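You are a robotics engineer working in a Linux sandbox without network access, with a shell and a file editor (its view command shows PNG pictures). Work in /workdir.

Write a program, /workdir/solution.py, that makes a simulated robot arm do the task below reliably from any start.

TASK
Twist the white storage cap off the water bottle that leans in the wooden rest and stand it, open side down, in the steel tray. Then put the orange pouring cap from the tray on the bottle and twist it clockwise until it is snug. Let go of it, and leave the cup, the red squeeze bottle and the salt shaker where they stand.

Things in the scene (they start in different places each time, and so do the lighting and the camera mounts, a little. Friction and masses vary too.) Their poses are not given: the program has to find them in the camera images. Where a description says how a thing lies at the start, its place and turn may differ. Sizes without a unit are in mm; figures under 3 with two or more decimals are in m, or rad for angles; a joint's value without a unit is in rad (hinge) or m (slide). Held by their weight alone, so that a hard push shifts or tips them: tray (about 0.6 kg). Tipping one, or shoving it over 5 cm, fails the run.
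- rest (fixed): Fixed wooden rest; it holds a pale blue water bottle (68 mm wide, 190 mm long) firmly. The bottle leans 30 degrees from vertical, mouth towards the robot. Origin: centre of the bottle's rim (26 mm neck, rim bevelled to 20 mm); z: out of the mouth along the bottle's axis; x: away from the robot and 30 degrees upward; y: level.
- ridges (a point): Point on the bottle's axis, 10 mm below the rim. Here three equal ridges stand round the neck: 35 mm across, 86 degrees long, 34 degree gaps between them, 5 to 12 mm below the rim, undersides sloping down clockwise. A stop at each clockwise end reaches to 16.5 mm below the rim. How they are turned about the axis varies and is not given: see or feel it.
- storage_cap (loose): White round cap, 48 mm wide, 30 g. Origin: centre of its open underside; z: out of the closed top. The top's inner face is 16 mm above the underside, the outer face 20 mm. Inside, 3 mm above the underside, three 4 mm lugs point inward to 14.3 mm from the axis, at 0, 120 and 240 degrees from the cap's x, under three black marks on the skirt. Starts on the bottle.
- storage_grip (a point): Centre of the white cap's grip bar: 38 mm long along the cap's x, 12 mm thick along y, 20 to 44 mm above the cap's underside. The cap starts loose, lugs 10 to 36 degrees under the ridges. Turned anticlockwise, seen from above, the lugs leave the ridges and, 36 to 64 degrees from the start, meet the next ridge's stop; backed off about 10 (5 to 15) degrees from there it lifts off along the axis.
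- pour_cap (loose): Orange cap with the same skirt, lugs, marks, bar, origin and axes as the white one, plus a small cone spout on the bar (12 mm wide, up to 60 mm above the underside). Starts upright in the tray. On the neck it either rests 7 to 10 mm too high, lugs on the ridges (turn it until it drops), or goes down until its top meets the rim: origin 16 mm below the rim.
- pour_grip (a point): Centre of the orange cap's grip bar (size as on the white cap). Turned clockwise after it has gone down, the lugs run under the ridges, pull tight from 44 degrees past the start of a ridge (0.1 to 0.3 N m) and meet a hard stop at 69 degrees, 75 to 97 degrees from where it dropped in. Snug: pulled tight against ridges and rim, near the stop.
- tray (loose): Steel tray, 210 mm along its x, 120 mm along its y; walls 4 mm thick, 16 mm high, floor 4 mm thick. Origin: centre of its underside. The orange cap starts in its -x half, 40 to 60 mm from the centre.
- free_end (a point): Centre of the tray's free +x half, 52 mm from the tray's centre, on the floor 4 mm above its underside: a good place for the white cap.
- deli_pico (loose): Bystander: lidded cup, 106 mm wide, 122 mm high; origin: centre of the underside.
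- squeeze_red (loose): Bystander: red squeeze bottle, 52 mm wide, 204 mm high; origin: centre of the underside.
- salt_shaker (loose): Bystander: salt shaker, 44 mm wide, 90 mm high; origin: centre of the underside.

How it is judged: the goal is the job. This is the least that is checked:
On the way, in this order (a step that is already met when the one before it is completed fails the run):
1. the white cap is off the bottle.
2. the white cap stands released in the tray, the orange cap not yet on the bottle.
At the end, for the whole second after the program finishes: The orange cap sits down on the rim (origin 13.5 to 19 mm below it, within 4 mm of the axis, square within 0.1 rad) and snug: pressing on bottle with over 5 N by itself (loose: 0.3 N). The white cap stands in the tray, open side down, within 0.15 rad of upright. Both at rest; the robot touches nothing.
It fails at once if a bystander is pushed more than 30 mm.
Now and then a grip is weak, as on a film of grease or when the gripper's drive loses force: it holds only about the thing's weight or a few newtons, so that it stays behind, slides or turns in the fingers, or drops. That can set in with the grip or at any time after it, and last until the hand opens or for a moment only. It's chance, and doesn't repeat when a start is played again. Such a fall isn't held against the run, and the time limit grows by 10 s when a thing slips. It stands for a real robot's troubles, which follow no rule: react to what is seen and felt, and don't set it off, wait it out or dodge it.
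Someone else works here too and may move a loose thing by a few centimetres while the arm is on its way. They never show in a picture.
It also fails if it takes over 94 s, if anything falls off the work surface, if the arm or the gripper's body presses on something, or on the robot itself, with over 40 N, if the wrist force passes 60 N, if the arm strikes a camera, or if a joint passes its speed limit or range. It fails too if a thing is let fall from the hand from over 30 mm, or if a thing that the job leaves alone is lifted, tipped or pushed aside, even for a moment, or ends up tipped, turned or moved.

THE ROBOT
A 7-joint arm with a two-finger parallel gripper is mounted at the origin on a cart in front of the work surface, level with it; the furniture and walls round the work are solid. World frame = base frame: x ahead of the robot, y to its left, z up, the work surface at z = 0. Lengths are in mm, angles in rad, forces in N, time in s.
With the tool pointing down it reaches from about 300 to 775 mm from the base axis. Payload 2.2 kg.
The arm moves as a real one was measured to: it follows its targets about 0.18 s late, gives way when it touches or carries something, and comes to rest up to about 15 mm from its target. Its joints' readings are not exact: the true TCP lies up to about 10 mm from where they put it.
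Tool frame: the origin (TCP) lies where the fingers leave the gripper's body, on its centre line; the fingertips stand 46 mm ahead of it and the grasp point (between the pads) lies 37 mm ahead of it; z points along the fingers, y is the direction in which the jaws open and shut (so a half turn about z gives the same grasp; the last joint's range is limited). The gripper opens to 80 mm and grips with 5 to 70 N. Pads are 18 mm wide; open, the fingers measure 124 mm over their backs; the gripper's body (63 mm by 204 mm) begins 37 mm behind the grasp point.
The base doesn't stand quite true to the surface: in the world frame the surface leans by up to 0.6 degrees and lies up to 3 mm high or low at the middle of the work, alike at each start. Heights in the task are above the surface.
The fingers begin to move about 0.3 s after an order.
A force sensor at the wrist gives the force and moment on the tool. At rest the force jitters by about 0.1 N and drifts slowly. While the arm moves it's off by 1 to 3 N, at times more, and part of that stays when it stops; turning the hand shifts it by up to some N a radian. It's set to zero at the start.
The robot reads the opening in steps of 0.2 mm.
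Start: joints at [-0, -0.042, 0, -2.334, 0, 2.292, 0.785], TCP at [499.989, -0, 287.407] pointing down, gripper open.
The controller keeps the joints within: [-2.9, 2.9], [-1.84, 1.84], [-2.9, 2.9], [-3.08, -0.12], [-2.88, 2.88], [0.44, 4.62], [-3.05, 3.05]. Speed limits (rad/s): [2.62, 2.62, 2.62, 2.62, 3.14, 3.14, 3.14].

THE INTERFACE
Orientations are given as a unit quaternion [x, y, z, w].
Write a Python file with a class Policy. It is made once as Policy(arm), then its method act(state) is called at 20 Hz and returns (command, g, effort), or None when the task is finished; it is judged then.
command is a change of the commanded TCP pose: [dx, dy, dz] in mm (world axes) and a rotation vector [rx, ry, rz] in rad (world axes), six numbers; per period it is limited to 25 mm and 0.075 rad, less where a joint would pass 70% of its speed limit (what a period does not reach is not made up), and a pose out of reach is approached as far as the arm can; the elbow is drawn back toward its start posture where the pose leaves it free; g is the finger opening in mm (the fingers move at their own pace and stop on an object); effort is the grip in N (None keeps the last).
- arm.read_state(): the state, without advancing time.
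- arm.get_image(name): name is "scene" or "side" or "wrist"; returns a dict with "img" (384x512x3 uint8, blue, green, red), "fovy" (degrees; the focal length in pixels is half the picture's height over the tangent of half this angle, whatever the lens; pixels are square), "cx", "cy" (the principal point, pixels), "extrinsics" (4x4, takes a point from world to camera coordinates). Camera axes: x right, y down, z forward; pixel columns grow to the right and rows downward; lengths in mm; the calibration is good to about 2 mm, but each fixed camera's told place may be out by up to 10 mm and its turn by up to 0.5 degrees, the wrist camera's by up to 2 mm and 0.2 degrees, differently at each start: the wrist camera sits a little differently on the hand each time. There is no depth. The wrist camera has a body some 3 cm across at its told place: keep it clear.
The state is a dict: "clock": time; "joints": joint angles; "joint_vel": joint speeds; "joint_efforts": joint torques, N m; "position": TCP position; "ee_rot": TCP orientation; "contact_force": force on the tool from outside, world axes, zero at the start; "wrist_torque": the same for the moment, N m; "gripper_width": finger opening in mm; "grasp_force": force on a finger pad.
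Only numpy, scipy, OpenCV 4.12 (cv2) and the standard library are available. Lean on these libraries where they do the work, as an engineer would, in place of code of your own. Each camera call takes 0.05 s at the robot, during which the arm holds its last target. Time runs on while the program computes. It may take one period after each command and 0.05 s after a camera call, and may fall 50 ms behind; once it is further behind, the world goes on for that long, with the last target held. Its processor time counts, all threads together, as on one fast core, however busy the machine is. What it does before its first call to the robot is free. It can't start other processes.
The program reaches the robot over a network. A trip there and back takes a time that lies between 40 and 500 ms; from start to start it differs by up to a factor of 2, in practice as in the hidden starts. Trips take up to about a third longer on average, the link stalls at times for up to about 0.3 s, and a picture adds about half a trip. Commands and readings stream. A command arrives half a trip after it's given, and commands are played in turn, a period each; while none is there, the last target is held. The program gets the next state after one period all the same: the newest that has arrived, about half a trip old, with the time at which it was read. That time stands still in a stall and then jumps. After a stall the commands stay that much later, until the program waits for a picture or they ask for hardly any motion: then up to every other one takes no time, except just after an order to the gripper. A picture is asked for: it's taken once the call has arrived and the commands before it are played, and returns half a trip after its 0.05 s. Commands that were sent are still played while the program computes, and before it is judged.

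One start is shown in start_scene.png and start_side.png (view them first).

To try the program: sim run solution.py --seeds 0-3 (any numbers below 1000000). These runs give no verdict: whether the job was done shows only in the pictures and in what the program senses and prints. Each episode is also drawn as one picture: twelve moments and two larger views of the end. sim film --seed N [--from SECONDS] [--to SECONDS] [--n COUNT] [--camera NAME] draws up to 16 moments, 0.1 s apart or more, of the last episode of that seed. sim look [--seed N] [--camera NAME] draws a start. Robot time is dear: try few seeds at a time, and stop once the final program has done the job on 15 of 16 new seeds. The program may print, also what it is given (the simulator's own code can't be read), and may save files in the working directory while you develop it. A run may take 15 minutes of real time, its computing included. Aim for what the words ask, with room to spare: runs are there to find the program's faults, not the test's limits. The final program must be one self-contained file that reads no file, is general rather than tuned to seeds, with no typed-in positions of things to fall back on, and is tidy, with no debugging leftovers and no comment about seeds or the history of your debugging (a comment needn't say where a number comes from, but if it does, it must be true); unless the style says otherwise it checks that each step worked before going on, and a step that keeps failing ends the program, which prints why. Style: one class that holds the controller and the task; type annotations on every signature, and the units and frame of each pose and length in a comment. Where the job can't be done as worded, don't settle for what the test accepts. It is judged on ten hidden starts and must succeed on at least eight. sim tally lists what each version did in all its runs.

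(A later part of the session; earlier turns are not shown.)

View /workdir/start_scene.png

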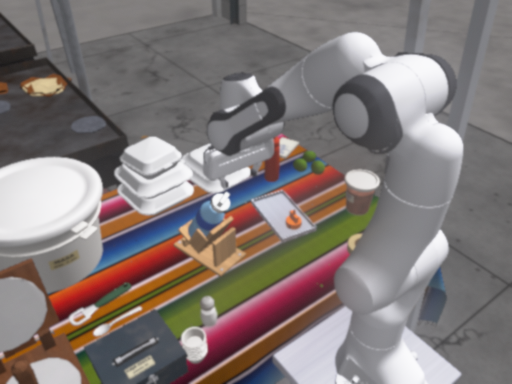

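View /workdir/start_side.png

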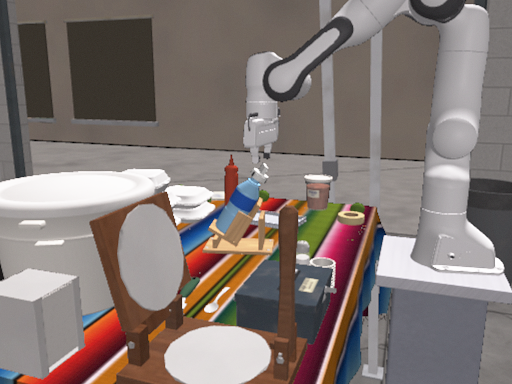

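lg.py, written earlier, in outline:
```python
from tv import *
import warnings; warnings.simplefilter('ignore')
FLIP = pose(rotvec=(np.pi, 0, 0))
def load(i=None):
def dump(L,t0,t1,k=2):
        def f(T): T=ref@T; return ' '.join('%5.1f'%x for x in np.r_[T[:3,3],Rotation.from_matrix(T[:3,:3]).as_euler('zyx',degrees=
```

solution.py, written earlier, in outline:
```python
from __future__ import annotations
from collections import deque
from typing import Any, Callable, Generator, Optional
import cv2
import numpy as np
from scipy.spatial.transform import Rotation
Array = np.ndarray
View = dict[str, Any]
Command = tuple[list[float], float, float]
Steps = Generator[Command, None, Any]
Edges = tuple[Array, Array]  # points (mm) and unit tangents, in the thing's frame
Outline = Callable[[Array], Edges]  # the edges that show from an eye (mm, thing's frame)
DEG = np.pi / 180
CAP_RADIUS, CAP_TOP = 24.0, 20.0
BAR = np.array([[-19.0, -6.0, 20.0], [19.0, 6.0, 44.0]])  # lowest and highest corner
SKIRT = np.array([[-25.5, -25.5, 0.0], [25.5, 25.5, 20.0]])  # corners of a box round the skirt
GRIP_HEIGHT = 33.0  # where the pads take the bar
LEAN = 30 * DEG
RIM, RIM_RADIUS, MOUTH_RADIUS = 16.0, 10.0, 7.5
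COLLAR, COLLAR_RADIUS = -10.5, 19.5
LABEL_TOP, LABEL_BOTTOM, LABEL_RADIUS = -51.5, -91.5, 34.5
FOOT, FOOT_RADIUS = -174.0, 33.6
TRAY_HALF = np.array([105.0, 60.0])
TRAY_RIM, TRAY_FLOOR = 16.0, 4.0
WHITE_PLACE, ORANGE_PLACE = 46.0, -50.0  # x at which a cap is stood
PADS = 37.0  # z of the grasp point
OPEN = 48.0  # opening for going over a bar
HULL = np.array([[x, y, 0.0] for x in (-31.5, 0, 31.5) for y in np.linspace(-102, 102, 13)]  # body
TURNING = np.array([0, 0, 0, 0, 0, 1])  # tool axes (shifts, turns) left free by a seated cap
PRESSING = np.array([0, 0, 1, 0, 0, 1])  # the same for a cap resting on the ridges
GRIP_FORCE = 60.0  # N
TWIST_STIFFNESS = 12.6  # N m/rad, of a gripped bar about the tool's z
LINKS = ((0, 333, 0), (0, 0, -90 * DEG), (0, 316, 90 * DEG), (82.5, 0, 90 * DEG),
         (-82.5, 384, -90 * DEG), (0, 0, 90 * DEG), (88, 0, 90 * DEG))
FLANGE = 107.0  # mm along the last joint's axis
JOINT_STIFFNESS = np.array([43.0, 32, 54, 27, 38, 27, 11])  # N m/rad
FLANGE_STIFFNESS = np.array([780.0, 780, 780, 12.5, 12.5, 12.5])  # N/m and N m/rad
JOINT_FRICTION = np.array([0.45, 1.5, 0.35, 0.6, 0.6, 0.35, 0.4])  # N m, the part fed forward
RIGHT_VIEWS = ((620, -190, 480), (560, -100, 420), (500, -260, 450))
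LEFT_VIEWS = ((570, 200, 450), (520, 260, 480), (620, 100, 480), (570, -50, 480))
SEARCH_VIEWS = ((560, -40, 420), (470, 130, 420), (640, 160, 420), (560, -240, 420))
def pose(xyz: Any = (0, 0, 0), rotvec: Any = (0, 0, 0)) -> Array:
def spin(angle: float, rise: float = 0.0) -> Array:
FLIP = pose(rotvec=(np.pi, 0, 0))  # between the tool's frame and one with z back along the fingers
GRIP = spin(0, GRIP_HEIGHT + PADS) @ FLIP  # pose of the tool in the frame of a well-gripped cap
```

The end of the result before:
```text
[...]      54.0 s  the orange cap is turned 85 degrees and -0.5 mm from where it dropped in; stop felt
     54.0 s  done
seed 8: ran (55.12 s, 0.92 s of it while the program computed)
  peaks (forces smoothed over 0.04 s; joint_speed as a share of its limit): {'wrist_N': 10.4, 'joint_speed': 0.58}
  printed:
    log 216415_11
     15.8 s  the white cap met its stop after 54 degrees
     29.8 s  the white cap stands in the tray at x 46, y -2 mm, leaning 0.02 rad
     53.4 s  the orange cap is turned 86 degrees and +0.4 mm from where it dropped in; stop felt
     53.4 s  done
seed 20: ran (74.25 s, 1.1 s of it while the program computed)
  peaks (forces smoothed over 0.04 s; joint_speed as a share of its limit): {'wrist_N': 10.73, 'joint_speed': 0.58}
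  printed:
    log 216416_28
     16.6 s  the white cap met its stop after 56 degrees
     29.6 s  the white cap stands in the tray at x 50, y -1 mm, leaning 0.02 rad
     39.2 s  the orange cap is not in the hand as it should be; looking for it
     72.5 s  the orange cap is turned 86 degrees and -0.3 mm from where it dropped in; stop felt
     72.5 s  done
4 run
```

```bash
cd /workdir; python3 lg.py 216416_28 | tr ' ' '\n' | grep -v wait | sed 's/fit_orange//;s/stow_white//' | tr '\n' ' '; cp pics/a.png pics/b.png; python3 lg.py 216416_28 37 41 3 | cut -c1-200;  python3 lg.py 216415_88 | tr ' ' '\n' | grep -v wait | sed 's/fit_orange//;s/stow_white//' | tr '\n' ' '
```

View /workdir/pics/b.png

View /workdir/pics/a.png

```text
0.0:survey/move 1.6:survey/rest 2.3:survey/move 5.1:survey/rest 5.6:/grasp/move 7.5:/grasp/settle/rest 8.1:/grasp/move 10.5:/grasp/settle/rest 11.2:/grasp/settle/rest 12.4:/grasp/fingers 12.8:/unscrew/twist 16.6:/unscrew/move 17.4:/unscrew/rest 17.8:/unscrew/lift/move 19.8:/stand_in_tray/travel/move 22.1:/stand_in_tray/settle/rest 23.0:/stand_in_tray/move 24.6:/stand_in_tray/move 26.4:/stand_in_tray/rest 27.2:/stand_in_tray/let_go/fingers 27.8:/stand_in_tray/let_go/move 28.9:/stand_in_tray/rest 29.6:/grasp/travel/move 32.5:/grasp/settle/rest 32.9:/grasp/move 35.2:/grasp/settle/rest 35.9:/grasp/settle/rest 36.3:/grasp/settle/rest 37.6:/grasp/fingers 38.0:/lift/move 39.4:/find_again/rest 40.5:/find_again/let_go/fingers 41.1:/find_again/let_go/move 41.8:/find_again/survey/travel/move 44.3:/find_again/survey/rest 44.6:/grasp/travel/move 47.6:/grasp/settle/rest 48.6:/grasp/settle/rest 49.1:/grasp/move 51.2:/grasp/settle/rest 51.8:/grasp/settle/rest 53.1:/grasp/fingers 53.5:/lift/move 54.8:/seat/travel/move 57.0:/seat/move 57.5:/seat/settle/rest 58.0:/seat/move 59.7:/seat/settle/rest 60.5:/seat/settle/rest 61.3:/seat/settle/rest 61.5:/seat/move 65.0:/seat/rest 65.2:/tighten/twist 70.2:/tighten/let_go/fingers 70.7:/tighten/let_go/move 71.8:/tighten/rest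 72.5:  37.07 g[  0.0  -0.0] h[ -2.9  -2.7  -0.3  -0.4   0.2  -0.1] b[-7.5 -5.5  1.3  0.0] F[ -1.8   1.6   0.2] M[ 0.08  0.06 -0.05] w48.1  0 range/grasp/fingers/wait
37.22 g[  0.0  -0.0] h[ -2.5  -3.3  -0.3  -0.4   0.2   0.0] b[-7.1 -5.1  2.0 -0.0] F[ -1.4   1.9  -0.1] M[ 0.08  0.05 -0.05] w48.1  0 range/grasp/fingers/wait
37.33 g[  0.0  -0.0] h[ -2.4  -3.4  -0.3  -0.4   0.3   0.0] b[-7.0 -5.1  2.1 -0.0] F[ -1.6   1.9  -0.2] M[ 0.09  0.06 -0.04] w48.1  0 range/grasp/fingers/wait
37.52 g[  0.0  -0.0] h[ -2.3  -3.5  -0.3  -0.4   0.3  -0.0] b[-7.0 -5.1  2.1 -0.0] F[ -1.6   1.9  -0.1] M[ 0.09  0.06 -0.05] w45.3  0 range/grasp/fingers/wait
37.67 g[  0.0  -0.0] h[ -2.3  -3.6  -0.3  -0.4   0.3  -0.1] b[-7.0 -5.1  2.1 -0.0] F[ -1.9   1.8  -0.3] M[ 0.08  0.06 -0.05] w31.4  0 fit_orange/grasp/fingers
37.81 g[  0.0  -0.0] h[ -2.3  -3.6  -0.3  -0.4   0.3  -0.2] b[-7.0 -5.1  2.1 -0.0] F[ -1.7   1.8  -0.1] M[ 0.12  0.06 -0.04] w17.4  0 fit_orange/grasp/fingers
37.94 g[  0.0  -0.0] h[ -2.4  -3.6  -0.3  -0.4   0.3  -0.2] b[-7.0 -5.1  2.1 -0.0] F[ -1.6   1.9   0.6] M[ 0.10  0.08 -0.04] w11.7 60 fit_orange/grasp/fingers
38.38 g[  0.9  -0.0] h[ -2.4  -3.6  -0.3  -0.4   0.3  -0.3] b[-5.0 -2.4  5.5  1.0] F[ -1.7   1.9  -0.0] M[ 0.11  0.06 -0.04] w11.9  1 fit_orange/lift/move
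38.56 g[  7.1  -0.0] h[ -2.3  -3.7  -0.3  -0.4   0.3  -0.3] b[-4.6 -2.2  5.9  1.1] F[ -1.6   1.8  -0.2] M[ 0.07  0.06 -0.05] w11.9  1 fit_orange/lift/move
38.70 g[ 20.5  -0.1] h[ -2.4  -3.5  -0.4  -0.3   0.3  -0.0] b[-4.1 -3.0  6.0  0.6] F[ -1.6   1.7  -0.1] M[ 0.07  0.05 -0.04] w11.9  1 fit_orange/lift/move
38.85 g[ 37.2  -0.1] h[ -2.4  -3.2   0.8  -0.2   0.2   0.2] b[-4.0 -3.2  6.0  0.5] F[ -1.7   2.3  -0.4] M[ 0.09  0.05 -0.04] w11.9  1 fit_orange/lift/move
39.00 g[ 50.6  -0.2] h[ -3.5  -3.4   7.2  -0.2   0.1   0.1] b[-3.9 -3.2  6.0  0.5] F[ -1.6   2.3  -1.2] M[ 0.10  0.05 -0.05] w11.9  1 fit_orange/lift/move
39.14 g[ 56.8  -0.2] h[ -5.8  -4.0  20.1  -0.4   0.1  -0.2] b[-3.7 -3.5  5.9 -0.0] F[ -1.5   2.8  -0.9] M[ 0.10  0.06 -0.05] w11.9  1 fit_orange/lift/move
39.30 g[ 56.8  -0.2] h[ -8.4  -5.4  39.0  -0.5   0.2  -0.4] b[-6.6 -4.9  2.6 -0.0] F[ -0.9   2.7   0.3] M[ 0.09  0.07 -0.05] w 2.7  0 nge/find_again/rest/wait
39.44 g[ 56.8  -0.2] h[ -9.6  -6.9  52.4  -0.6   0.4  -0.5] b[-6.9 -5.1  2.2 -0.0] F[ -1.4   2.1   0.6] M[ 0.09  0.05 -0.04] w 0.5  0 t_orange/find_again/rest
39.59 g[ 56.8  -0.2] h[-10.0  -8.3  57.2  -0.7   0.6  -0.4] b[-7.0 -5.1  2.1 -0.0] F[ -2.0   2.0   0.0] M[ 0.05  0.09 -0.05] w 0.5  0 t_orange/find_again/rest
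39.75 g[ 56.8  -0.2] h[ -9.5  -8.9  57.2  -0.7   0.6  -0.3] b[-7.0 -5.1  2.1 -0.0] F[ -1.5   2.2  -0.2] M[ 0.09  0.06 -0.04] w 0.5  0 t_orange/find_again/rest
39.89 g[ 57.1  -0.3] h[ -9.4  -9.1  57.1  -0.7   0.6  -0.3] b[-7.0 -5.1  2.1 -0.0] F[ -1.4   1.8  -0.2] M[ 0.10  0.04 -0.04] w 0.5  0 gain/let_go/fingers/wait
40.05 g[ 57.1  -0.3] h[ -9.3  -9.2  57.1  -0.7   0.6  -0.3] b[-7.0 -5.1  2.1 -0.0] F[ -1.3   1.9  -0.3] M[ 0.09  0.04 -0.04] w 0.5  0 gain/let_go/fingers/wait
40.20 g[ 57.1  -0.3] h[ -9.2  -9.3  57.1  -0.7   0.6  -0.3] b[-7.0 -5.1  2.1 -0.0] F[ -1.4   2.1  -0.1] M[ 0.10  0.05 -0.05] w 0.5  0 gain/let_go/fingers/wait
40.35 g[ 57.1  -0.3] h[ -9.7 -10.3  57.8  -0.8   0.7  -0.2] b[-7.0 -5.1  2.1 -0.0] F[ -1.6   1.7  -0.1] M[ 0.08  0.05 -0.05] w 0.5  0 gain/let_go/fingers/wait
40.48 g[ 57.1  -0.3] h[-10.0 -10.9  58.2  -0.8   0.7  -0.2] b[-7.0 -5.1  2.1 -0.0] F[ -1.7   1.9   0.1] M[ 0.09  0.05 -0.04] w 6.0  0 ind_again/let_go/fingers
40.65 g[ 57.1  -0.3] h[-10.0 -11.0  58.2  -0.8   0.7  -0.2] b[-7.0 -5.1  2.1 -0.0] F[ -1.6   1.9  -0.1] M[ 0.10  0.04 -0.05] w22.0  0 ind_again/let_go/fingers
40.80 g[ 57.1  -0.3] h[-10.1 -11.0  58.2  -0.8   0.7  -0.2] b[-7.0 -5.1  2.1 -0.0] F[ -1.5   1.8  -0.1] M[ 0.10  0.04 -0.05] w36.9  0 ind_again/let_go/fingers
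40.95 g[ 57.1  -0.3] h[-10.1 -10.9  58.2  -0.8   0.7  -0.2] b[-7.0 -5.1  2.1 -0.0] F[ -1.4   1.8  -0.1] M[ 0.09  0.05 -0.05] w47.2  0 ind_again/let_go/fingers
0.0:survey/move 1.7:survey/rest 2.1:survey/move 4.8:survey/rest 5.5:/grasp/move 8.5:/grasp/settle/rest 8.9:/grasp/move 11.6:/grasp/settle/rest 12.2:/grasp/settle/rest 13.3:/grasp/fingers 13.7:/unscrew/twist 17.1:/unscrew/move 17.9:/unscrew/rest 18.1:/unscrew/lift/move 20.1:/stand_in_tray/travel/move 22.8:/stand_in_tray/settle/rest 23.8:/stand_in_tray/move 25.4:/stand_in_tray/move 27.1:/stand_in_tray/rest 27.8:/stand_in_tray/let_go/fingers 28.3:/stand_in_tray/let_go/move 29.4:/stand_in_tray/rest 29.9:/grasp/travel/move 33.0:/grasp/settle/rest 33.7:/grasp/move 35.9:/grasp/settle/rest 36.5:/grasp/settle/rest 37.5:/grasp/fingers 37.9:/lift/move 39.2:/seat/travel/move 41.8:/seat/move 42.2:/seat/settle/rest 43.7:/seat/move 45.4:/seat/settle/rest 46.5:/seat/settle/rest 47.2:/seat/settle/rest 47.7:/seat/settle/rest 48.3:/seat/move 49.1:/seat/settle/rest 49.5:/seat/settle/rest 49.8:/seat/move 52.9:/seat/rest 53.1:/tighten/twist 58.2:/tighten/let_go/fingers 58.9:/tighten/let_go/move 60.0:/tighten/rest 60.6:
```

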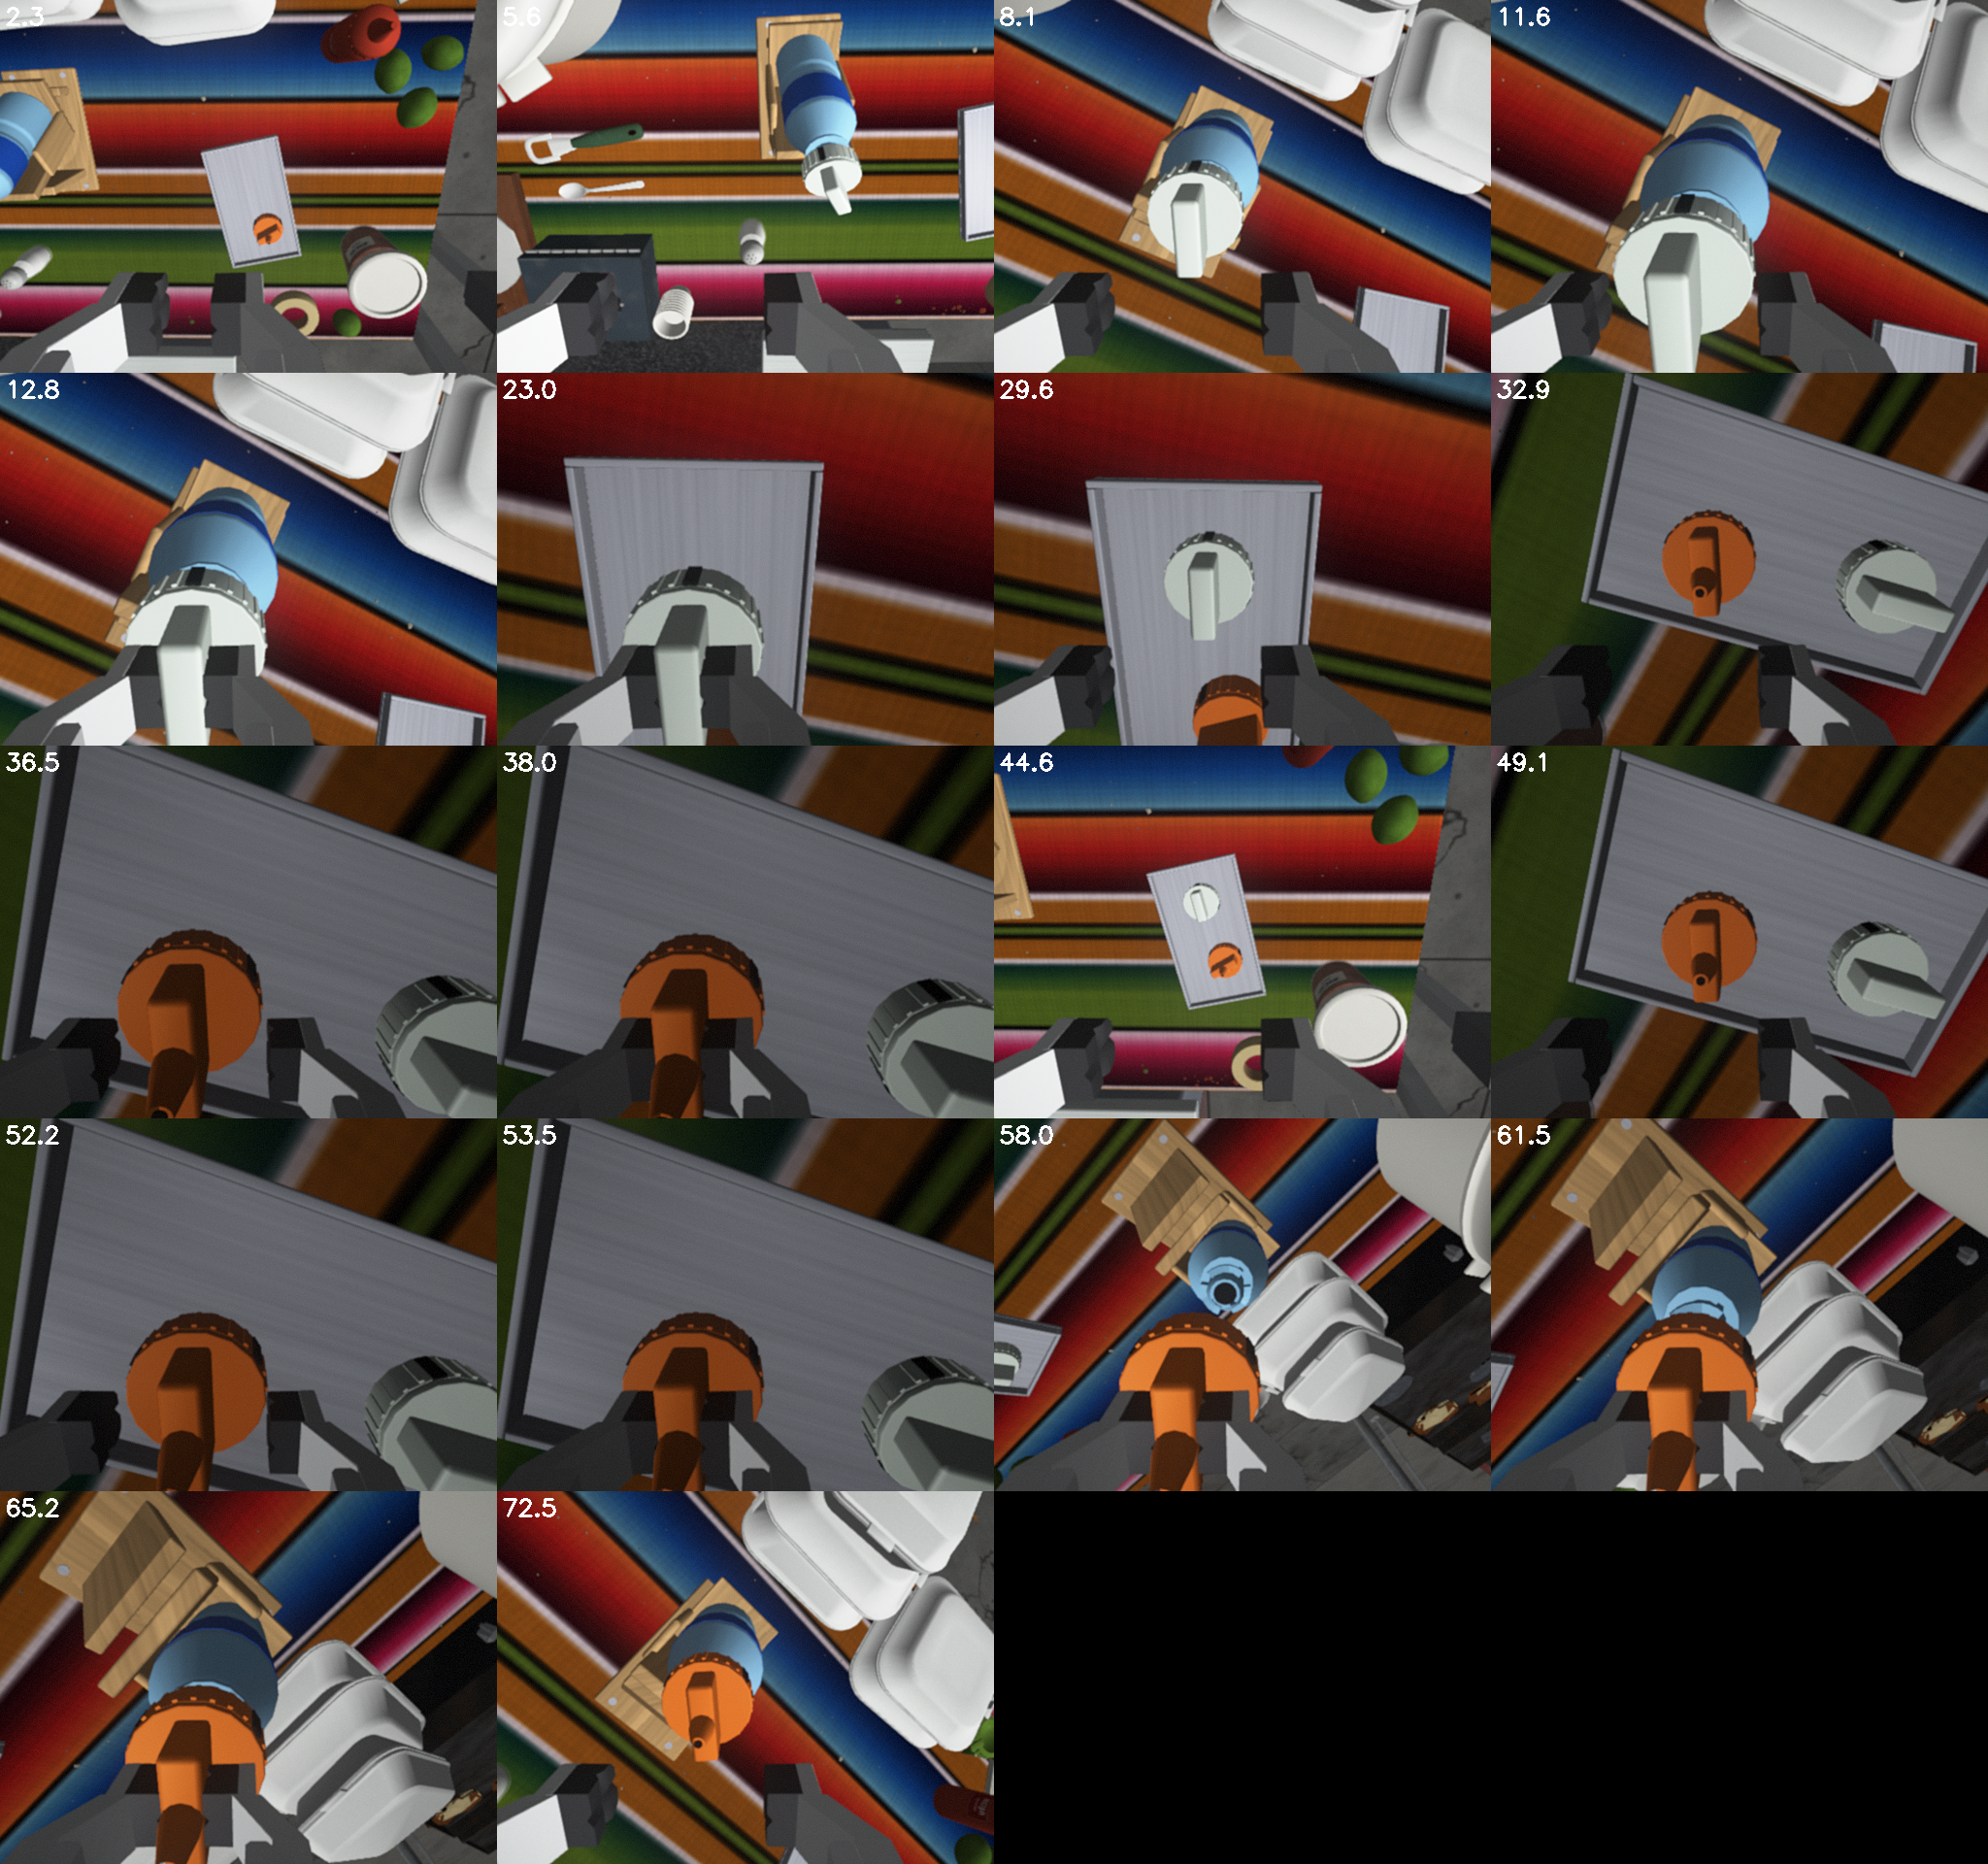

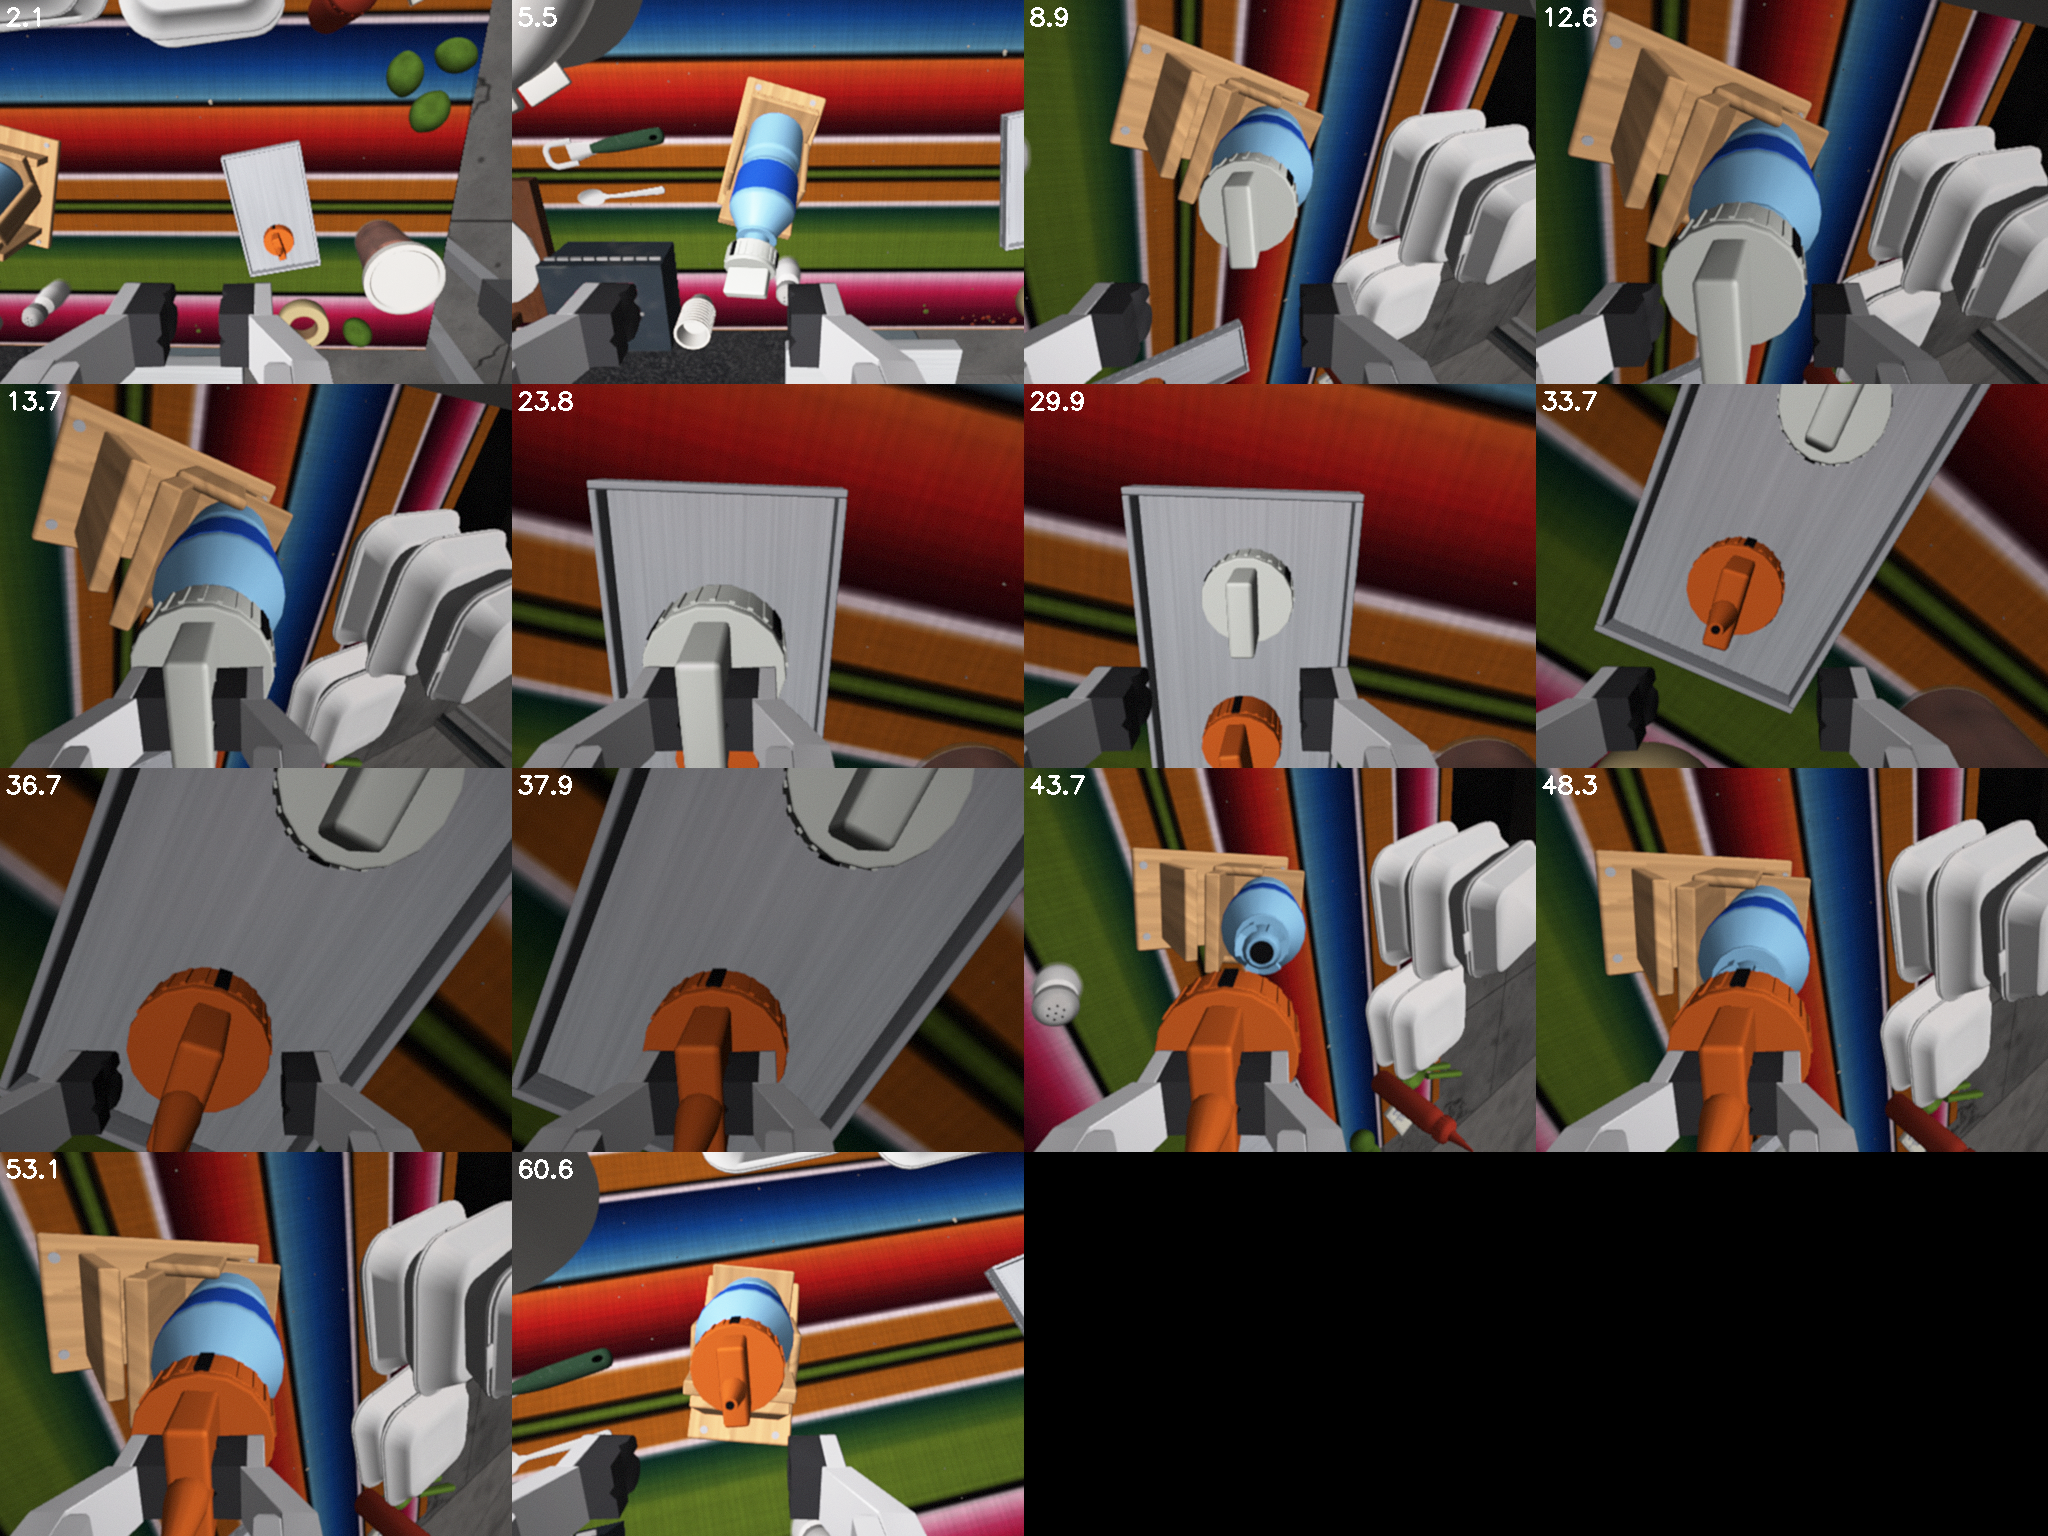

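```bash
cd /workdir; python3 lg.py 216416_28 34.6 37 2 | cut -c1-85;  python3 lg.py 216415_88 45 50 2 | cut -c1-85; cat > t2.py <<'E'
from lg import *
import solution as S
rf=S.refine; last=[]
def spy(*a,**k):
    r=rf(*a,**k); last.append(round(r[1],2)); return r
S.refine=spy
V,L=load('216415_88'); O=[]
o=find_standing_cap(V[0],'orange'); print(show(o),last)
for v in V[7:9]:
    last.clear(); o=find_cap(v,o); print(show(o),last); O.append(draw(v,o,cap_outline,100,3))
for v in V[9:13]:
    g=v['hand']@np.linalg.inv(GRIP); last.clear(); F=find_held(v,g); print(origin_in(g,F),last); O.append(draw(v,F,cap_outline,100,3))
tile(O,3)
E
python3 t2.py
```

View /workdir/pics/a.png

```text
34.61 g[  0.0  -0.0] h[  1.7   1.6  29.6   0.2   0.0   0.1] b[-3.7 -1.0 -0.4 -0.4] F[
34.71 g[ -1.9  -0.0] h[  1.6   1.6  28.3   0.2   0.1   0.1] b[-3.7 -1.0 -0.4 -0.4] F[
34.81 g[ -2.4  -0.0] h[  1.9   1.7  24.4   0.1   0.2   0.1] b[-3.7 -1.0 -0.4 -0.4] F[
34.91 g[ -2.5  -0.0] h[  2.7   2.0  18.5   0.1   0.2   0.1] b[-3.7 -1.0 -0.5 -0.4] F[
34.98 g[ -2.5  -0.0] h[  3.4   2.4  13.3   0.1   0.2   0.1] b[-3.6 -1.0 -0.5 -0.4] F[
35.12 g[ -2.5  -0.0] h[  4.5   3.0   4.7   0.1   0.1   0.2] b[-3.4 -1.2 -0.5 -0.4] F[
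35.22 g[ -2.5  -0.0] h[  4.6   3.1   0.3   0.2   0.1   0.2] b[-3.0 -0.9 -0.4  0.1] F[
35.29 g[ -2.5  -0.0] h[  4.4   3.0  -1.6   0.2   0.0   0.2] b[-2.8 -0.5 -0.3  0.5] F[
35.30 g[ -2.5  -0.0] h[  4.3   3.0  -1.7   0.2   0.0   0.2] b[-2.7 -0.4 -0.2  0.6] F[
35.51 g[ -2.5  -0.0] h[  3.5   2.6  -2.2   0.3   0.1   0.2] b[-2.7 -0.4 -0.2  0.7] F[
35.61 g[ -2.5  -0.0] h[  3.4   2.5  -2.1   0.3   0.2   0.2] b[-2.7 -0.4 -0.2  0.7] F[
35.70 g[ -2.5  -0.0] h[  3.3   2.5  -2.0   0.3   0.2   0.2] b[-6.1 -2.8 -0.6  0.5] F[
35.77 g[ -2.5  -0.0] h[  3.3   2.4  -2.0   0.3   0.2   0.2] b[-6.1 -2.8 -0.6  0.5] F[
35.90 g[ -2.5  -0.0] h[  3.3   2.5  -2.1   0.3   0.2   0.2] b[-6.1 -2.8 -0.6  0.5] F[
36.02 g[ -2.5  -0.0] h[  3.3   2.5  -2.0   0.3   0.2   0.2] b[-6.1 -2.8 -0.6  0.5] F[
36.11 g[ -2.5  -0.0] h[  3.2   2.5  -2.0   0.3   0.1   0.1] b[-9.3 -5.4 -1.1  0.3] F[
36.22 g[ -2.5  -0.0] h[  1.9   1.9  -1.7   0.1   0.2  -0.0] b[-9.3 -5.4 -1.1  0.3] F[
36.28 g[ -2.5  -0.0] h[  0.9   1.5  -1.6  -0.0   0.2  -0.1] b[-9.3 -5.4 -1.0  0.3] F[
36.41 g[ -2.5  -0.0] h[  0.0   1.1  -1.8  -0.1   0.2  -0.1] b[-9.2 -5.6 -1.0  0.3] F[
36.50 g[ -2.5  -0.0] h[ -0.1   1.1  -2.0  -0.1   0.2  -0.1] b[-9.1 -5.6 -0.8  0.1] F[
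45.04 g[ -0.0  -0.0] h[ -3.9   1.3  23.0  -0.4   0.9   0.4] b[ 4.6 -6.8 -0.4 -0.2] F[
45.14 g[ -0.1   0.0] h[ -3.2   0.4  15.9  -0.5   1.0   0.5] b[ 4.6 -6.7 -0.4 -0.3] F[
45.23 g[ -0.1   0.0] h[ -2.8  -0.0   9.7  -0.5   1.0   0.5] b[ 4.6 -6.6 -0.5 -0.3] F[
45.33 g[ -0.1   0.0] h[ -2.4  -0.1   4.3  -0.4   0.9   0.4] b[ 4.6 -6.6 -0.5 -0.3] F[
45.43 g[ -0.1   0.0] h[ -1.3   0.2   1.3  -0.1   0.8   0.4] b[ 3.8 -5.9 -0.4 -0.5] F[
45.53 g[ -0.1   0.0] h[ -0.4   0.1   0.3  -0.1   0.8   0.4] b[ 2.9 -4.3  0.5 -0.3] F[
45.64 g[ -0.1   0.0] h[ -0.6  -0.8   0.1  -0.2   0.8   0.4] b[ 2.0 -3.9  1.8  0.4] F[
45.73 g[ -0.1   0.0] h[ -1.1  -1.4   0.3  -0.2   0.8   0.4] b[ 2.4 -3.8  1.3  0.5] F[
45.83 g[ -0.1   0.0] h[ -1.3  -1.9   0.6  -0.2   0.7   0.3] b[ 3.0 -3.5  0.8 -0.2] F[
45.88 g[ -0.1   0.0] h[ -1.2  -2.0   0.9  -0.2   0.6   0.2] b[ 3.2 -3.6  0.4 -0.6] F[
46.03 g[ -0.1   0.0] h[ -0.3  -2.1   2.3  -0.1   0.3   0.2] b[ 2.9 -4.2 -0.1 -0.4] F[
46.12 g[ -0.1   0.0] h[  0.3  -2.0   2.9  -0.1   0.1   0.1] b[ 2.9 -4.4 -0.2 -0.3] F[
46.23 g[ -0.1   0.0] h[  0.4  -1.7   2.8   0.0   0.0   0.1] b[ 2.5 -2.8 -3.1 -0.4] F[
46.33 g[ -0.1   0.0] h[  0.0  -1.6   2.1   0.0   0.0   0.1] b[ 2.6 -2.9 -3.1 -0.4] F[
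46.42 g[ -0.1   0.0] h[ -0.5  -1.5   1.5  -0.2   0.1   0.2] b[ 2.7 -3.0 -3.1 -0.4] F[
46.53 g[ -0.1   0.0] h[ -1.0  -1.4   0.8  -0.3   0.2   0.3] b[ 3.4 -2.5 -2.6 -0.7] F[
46.64 g[ -0.1   0.0] h[ -1.3  -0.8  -0.2  -0.5   0.3   0.3] b[ 3.2 -3.0 -2.4  0.3] F[
46.73 g[ -0.1   0.0] h[ -1.5  -0.1  -1.3  -0.5   0.3   0.2] b[ 1.3 -3.4  0.1  0.7] F[
46.84 g[ -0.1   0.0] h[ -1.4   0.5  -2.0  -0.3   0.3   0.2] b[-0.7 -3.8  2.9  0.7] F[
46.93 g[ -0.1   0.0] h[ -1.1   0.8  -1.9  -0.2   0.1   0.1] b[-0.1 -4.8  5.7  0.6] F[
47.03 g[ -0.1   0.0] h[ -0.5   1.1  -1.5  -0.1  -0.0   0.1] b[-0.2 -5.0  5.8  0.6] F[
47.13 g[ -0.1   0.0] h[ -0.2   1.0  -0.9  -0.1  -0.1   0.1] b[ 0.3 -5.1  5.3  0.6] F[
47.23 g[ -0.1   0.0] h[ -0.4   1.3  -0.7  -0.0  -0.0   0.1] b[ 1.2 -5.1  3.9  0.6] F[
47.32 g[ -0.1   0.0] h[ -0.5   1.5  -0.5   0.1   0.0   0.1] b[ 2.5 -5.2  1.8  0.5] F[
47.39 g[ -0.1   0.0] h[ -0.3   1.6  -0.2   0.1   0.1   0.1] b[ 4.0 -7.3  0.1 -0.2] F[
47.54 g[ -0.1   0.0] h[ -0.1   1.6   0.3   0.1   0.1   0.1] b[ 4.8 -7.4 -0.8 -0.5] F[
47.64 g[ -0.1   0.0] h[ -0.1   1.5   0.6   0.2   0.1   0.1] b[ 5.2 -7.4 -1.2 -0.6] F[
47.72 g[ -0.1   0.0] h[ -0.1   1.3   0.7   0.2   0.0   0.1] b[ 5.3 -7.4 -1.2 -0.6] F[
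47.84 g[ -0.1   0.0] h[ -0.5  -0.2   1.0   0.0   0.0   0.1] b[ 5.2 -7.3 -1.2 -0.6] F[
47.93 g[ -0.1   0.0] h[ -0.7  -1.5   0.9  -0.2   0.0   0.1] b[ 4.8 -6.2 -0.9 -0.7] F[
48.04 g[ -0.1   0.0] h[ -0.6  -2.1   0.5  -0.3   0.0   0.0] b[ 4.0 -4.7  0.0 -0.7] F[
48.13 g[ -0.1   0.0] h[ -0.3  -2.0   0.2  -0.2  -0.0  -0.0] b[ 2.1 -4.4  2.2 -0.0] F[
48.24 g[ -0.1   0.0] h[  0.1  -1.7  -0.1  -0.2  -0.1  -0.0] b[ 0.2 -4.4  4.6  0.3] F[
48.63 g[ -0.2   0.0] h[  0.8  -0.7   0.8   0.0  -0.2  -0.0] b[ 0.8 -3.1  3.3 -0.1] F[
48.71 g[ -0.4   0.1] h[  0.9  -0.5   0.9   0.1  -0.1  -0.0] b[ 1.9 -3.4  1.8 -0.5] F[
48.83 g[ -0.4   0.1] h[  0.8  -0.4   0.9   0.1  -0.1  -0.0] b[ 2.2 -3.5  1.3 -0.6] F[
48.94 g[ -0.4   0.1] h[  1.1  -0.2   1.0   0.1  -0.1   0.1] b[ 2.4 -3.5  1.0 -0.6] F[
49.03 g[ -0.4   0.1] h[  1.3  -0.0   1.1  -0.1  -0.1   0.1] b[ 2.6 -3.5  0.7 -0.6] F[
49.14 g[ -0.4   0.1] h[  1.6   0.2   1.3  -0.3  -0.1   0.1] b[ 3.0 -3.2  0.5 -0.7] F[
49.23 g[ -0.4   0.1] h[  1.7   0.3   1.5  -0.3  -0.1   0.1] b[ 3.2 -3.0  0.2 -0.4] F[
49.31 g[ -0.4   0.1] h[  1.8   0.3   1.5  -0.3  -0.1   0.1] b[ 2.4  0.1 -1.8 -0.1] F[
49.44 g[ -0.4   0.1] h[  1.9   0.6   1.3  -0.2  -0.2   0.0] b[ 2.1 -0.1 -1.6 -0.3] F[
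49.53 g[ -0.4   0.1] h[  2.1   1.1   0.8  -0.1  -0.3   0.0] b[ 0.7 -0.3  0.2 -0.5] F[
49.64 g[ -0.4   0.1] h[  2.2   2.5  -0.5   0.2  -0.3   0.1] b[-1.1 -0.3  2.9 -0.6] F[
49.74 g[ -0.4   0.1] h[  2.1   3.0  -1.3   0.4  -0.3   0.1] b[-1.6 -0.3  3.8 -0.6] F[
49.82 g[ -0.4   0.1] h[  1.8   2.9  -1.4   0.3  -0.2   0.1] b[-2.7  0.4  5.0 -0.6] F[
49.93 g[ -0.6   0.1] h[  1.5   2.7  -1.5   0.2  -0.2   0.1] b[-2.7  0.6  5.1 -0.6] F[
[ 431.9 -243.7    5. ] 19 [0.83, 0.37, 0.49]
[ 432.6 -233.9    7.1] 20 [0.91]
[ 432.3 -232.9    7. ] 21 [0.95]
[-0.09 -1.17  0.01] [0.85, 0.88]
[ 1.06 -0.2  -0.37] [0.86, 0.88]
[ 0.05 -1.77 -0.03] [0.9, 0.87]
[-0.05 -1.23  0.02] [0.89, 0.93]
```

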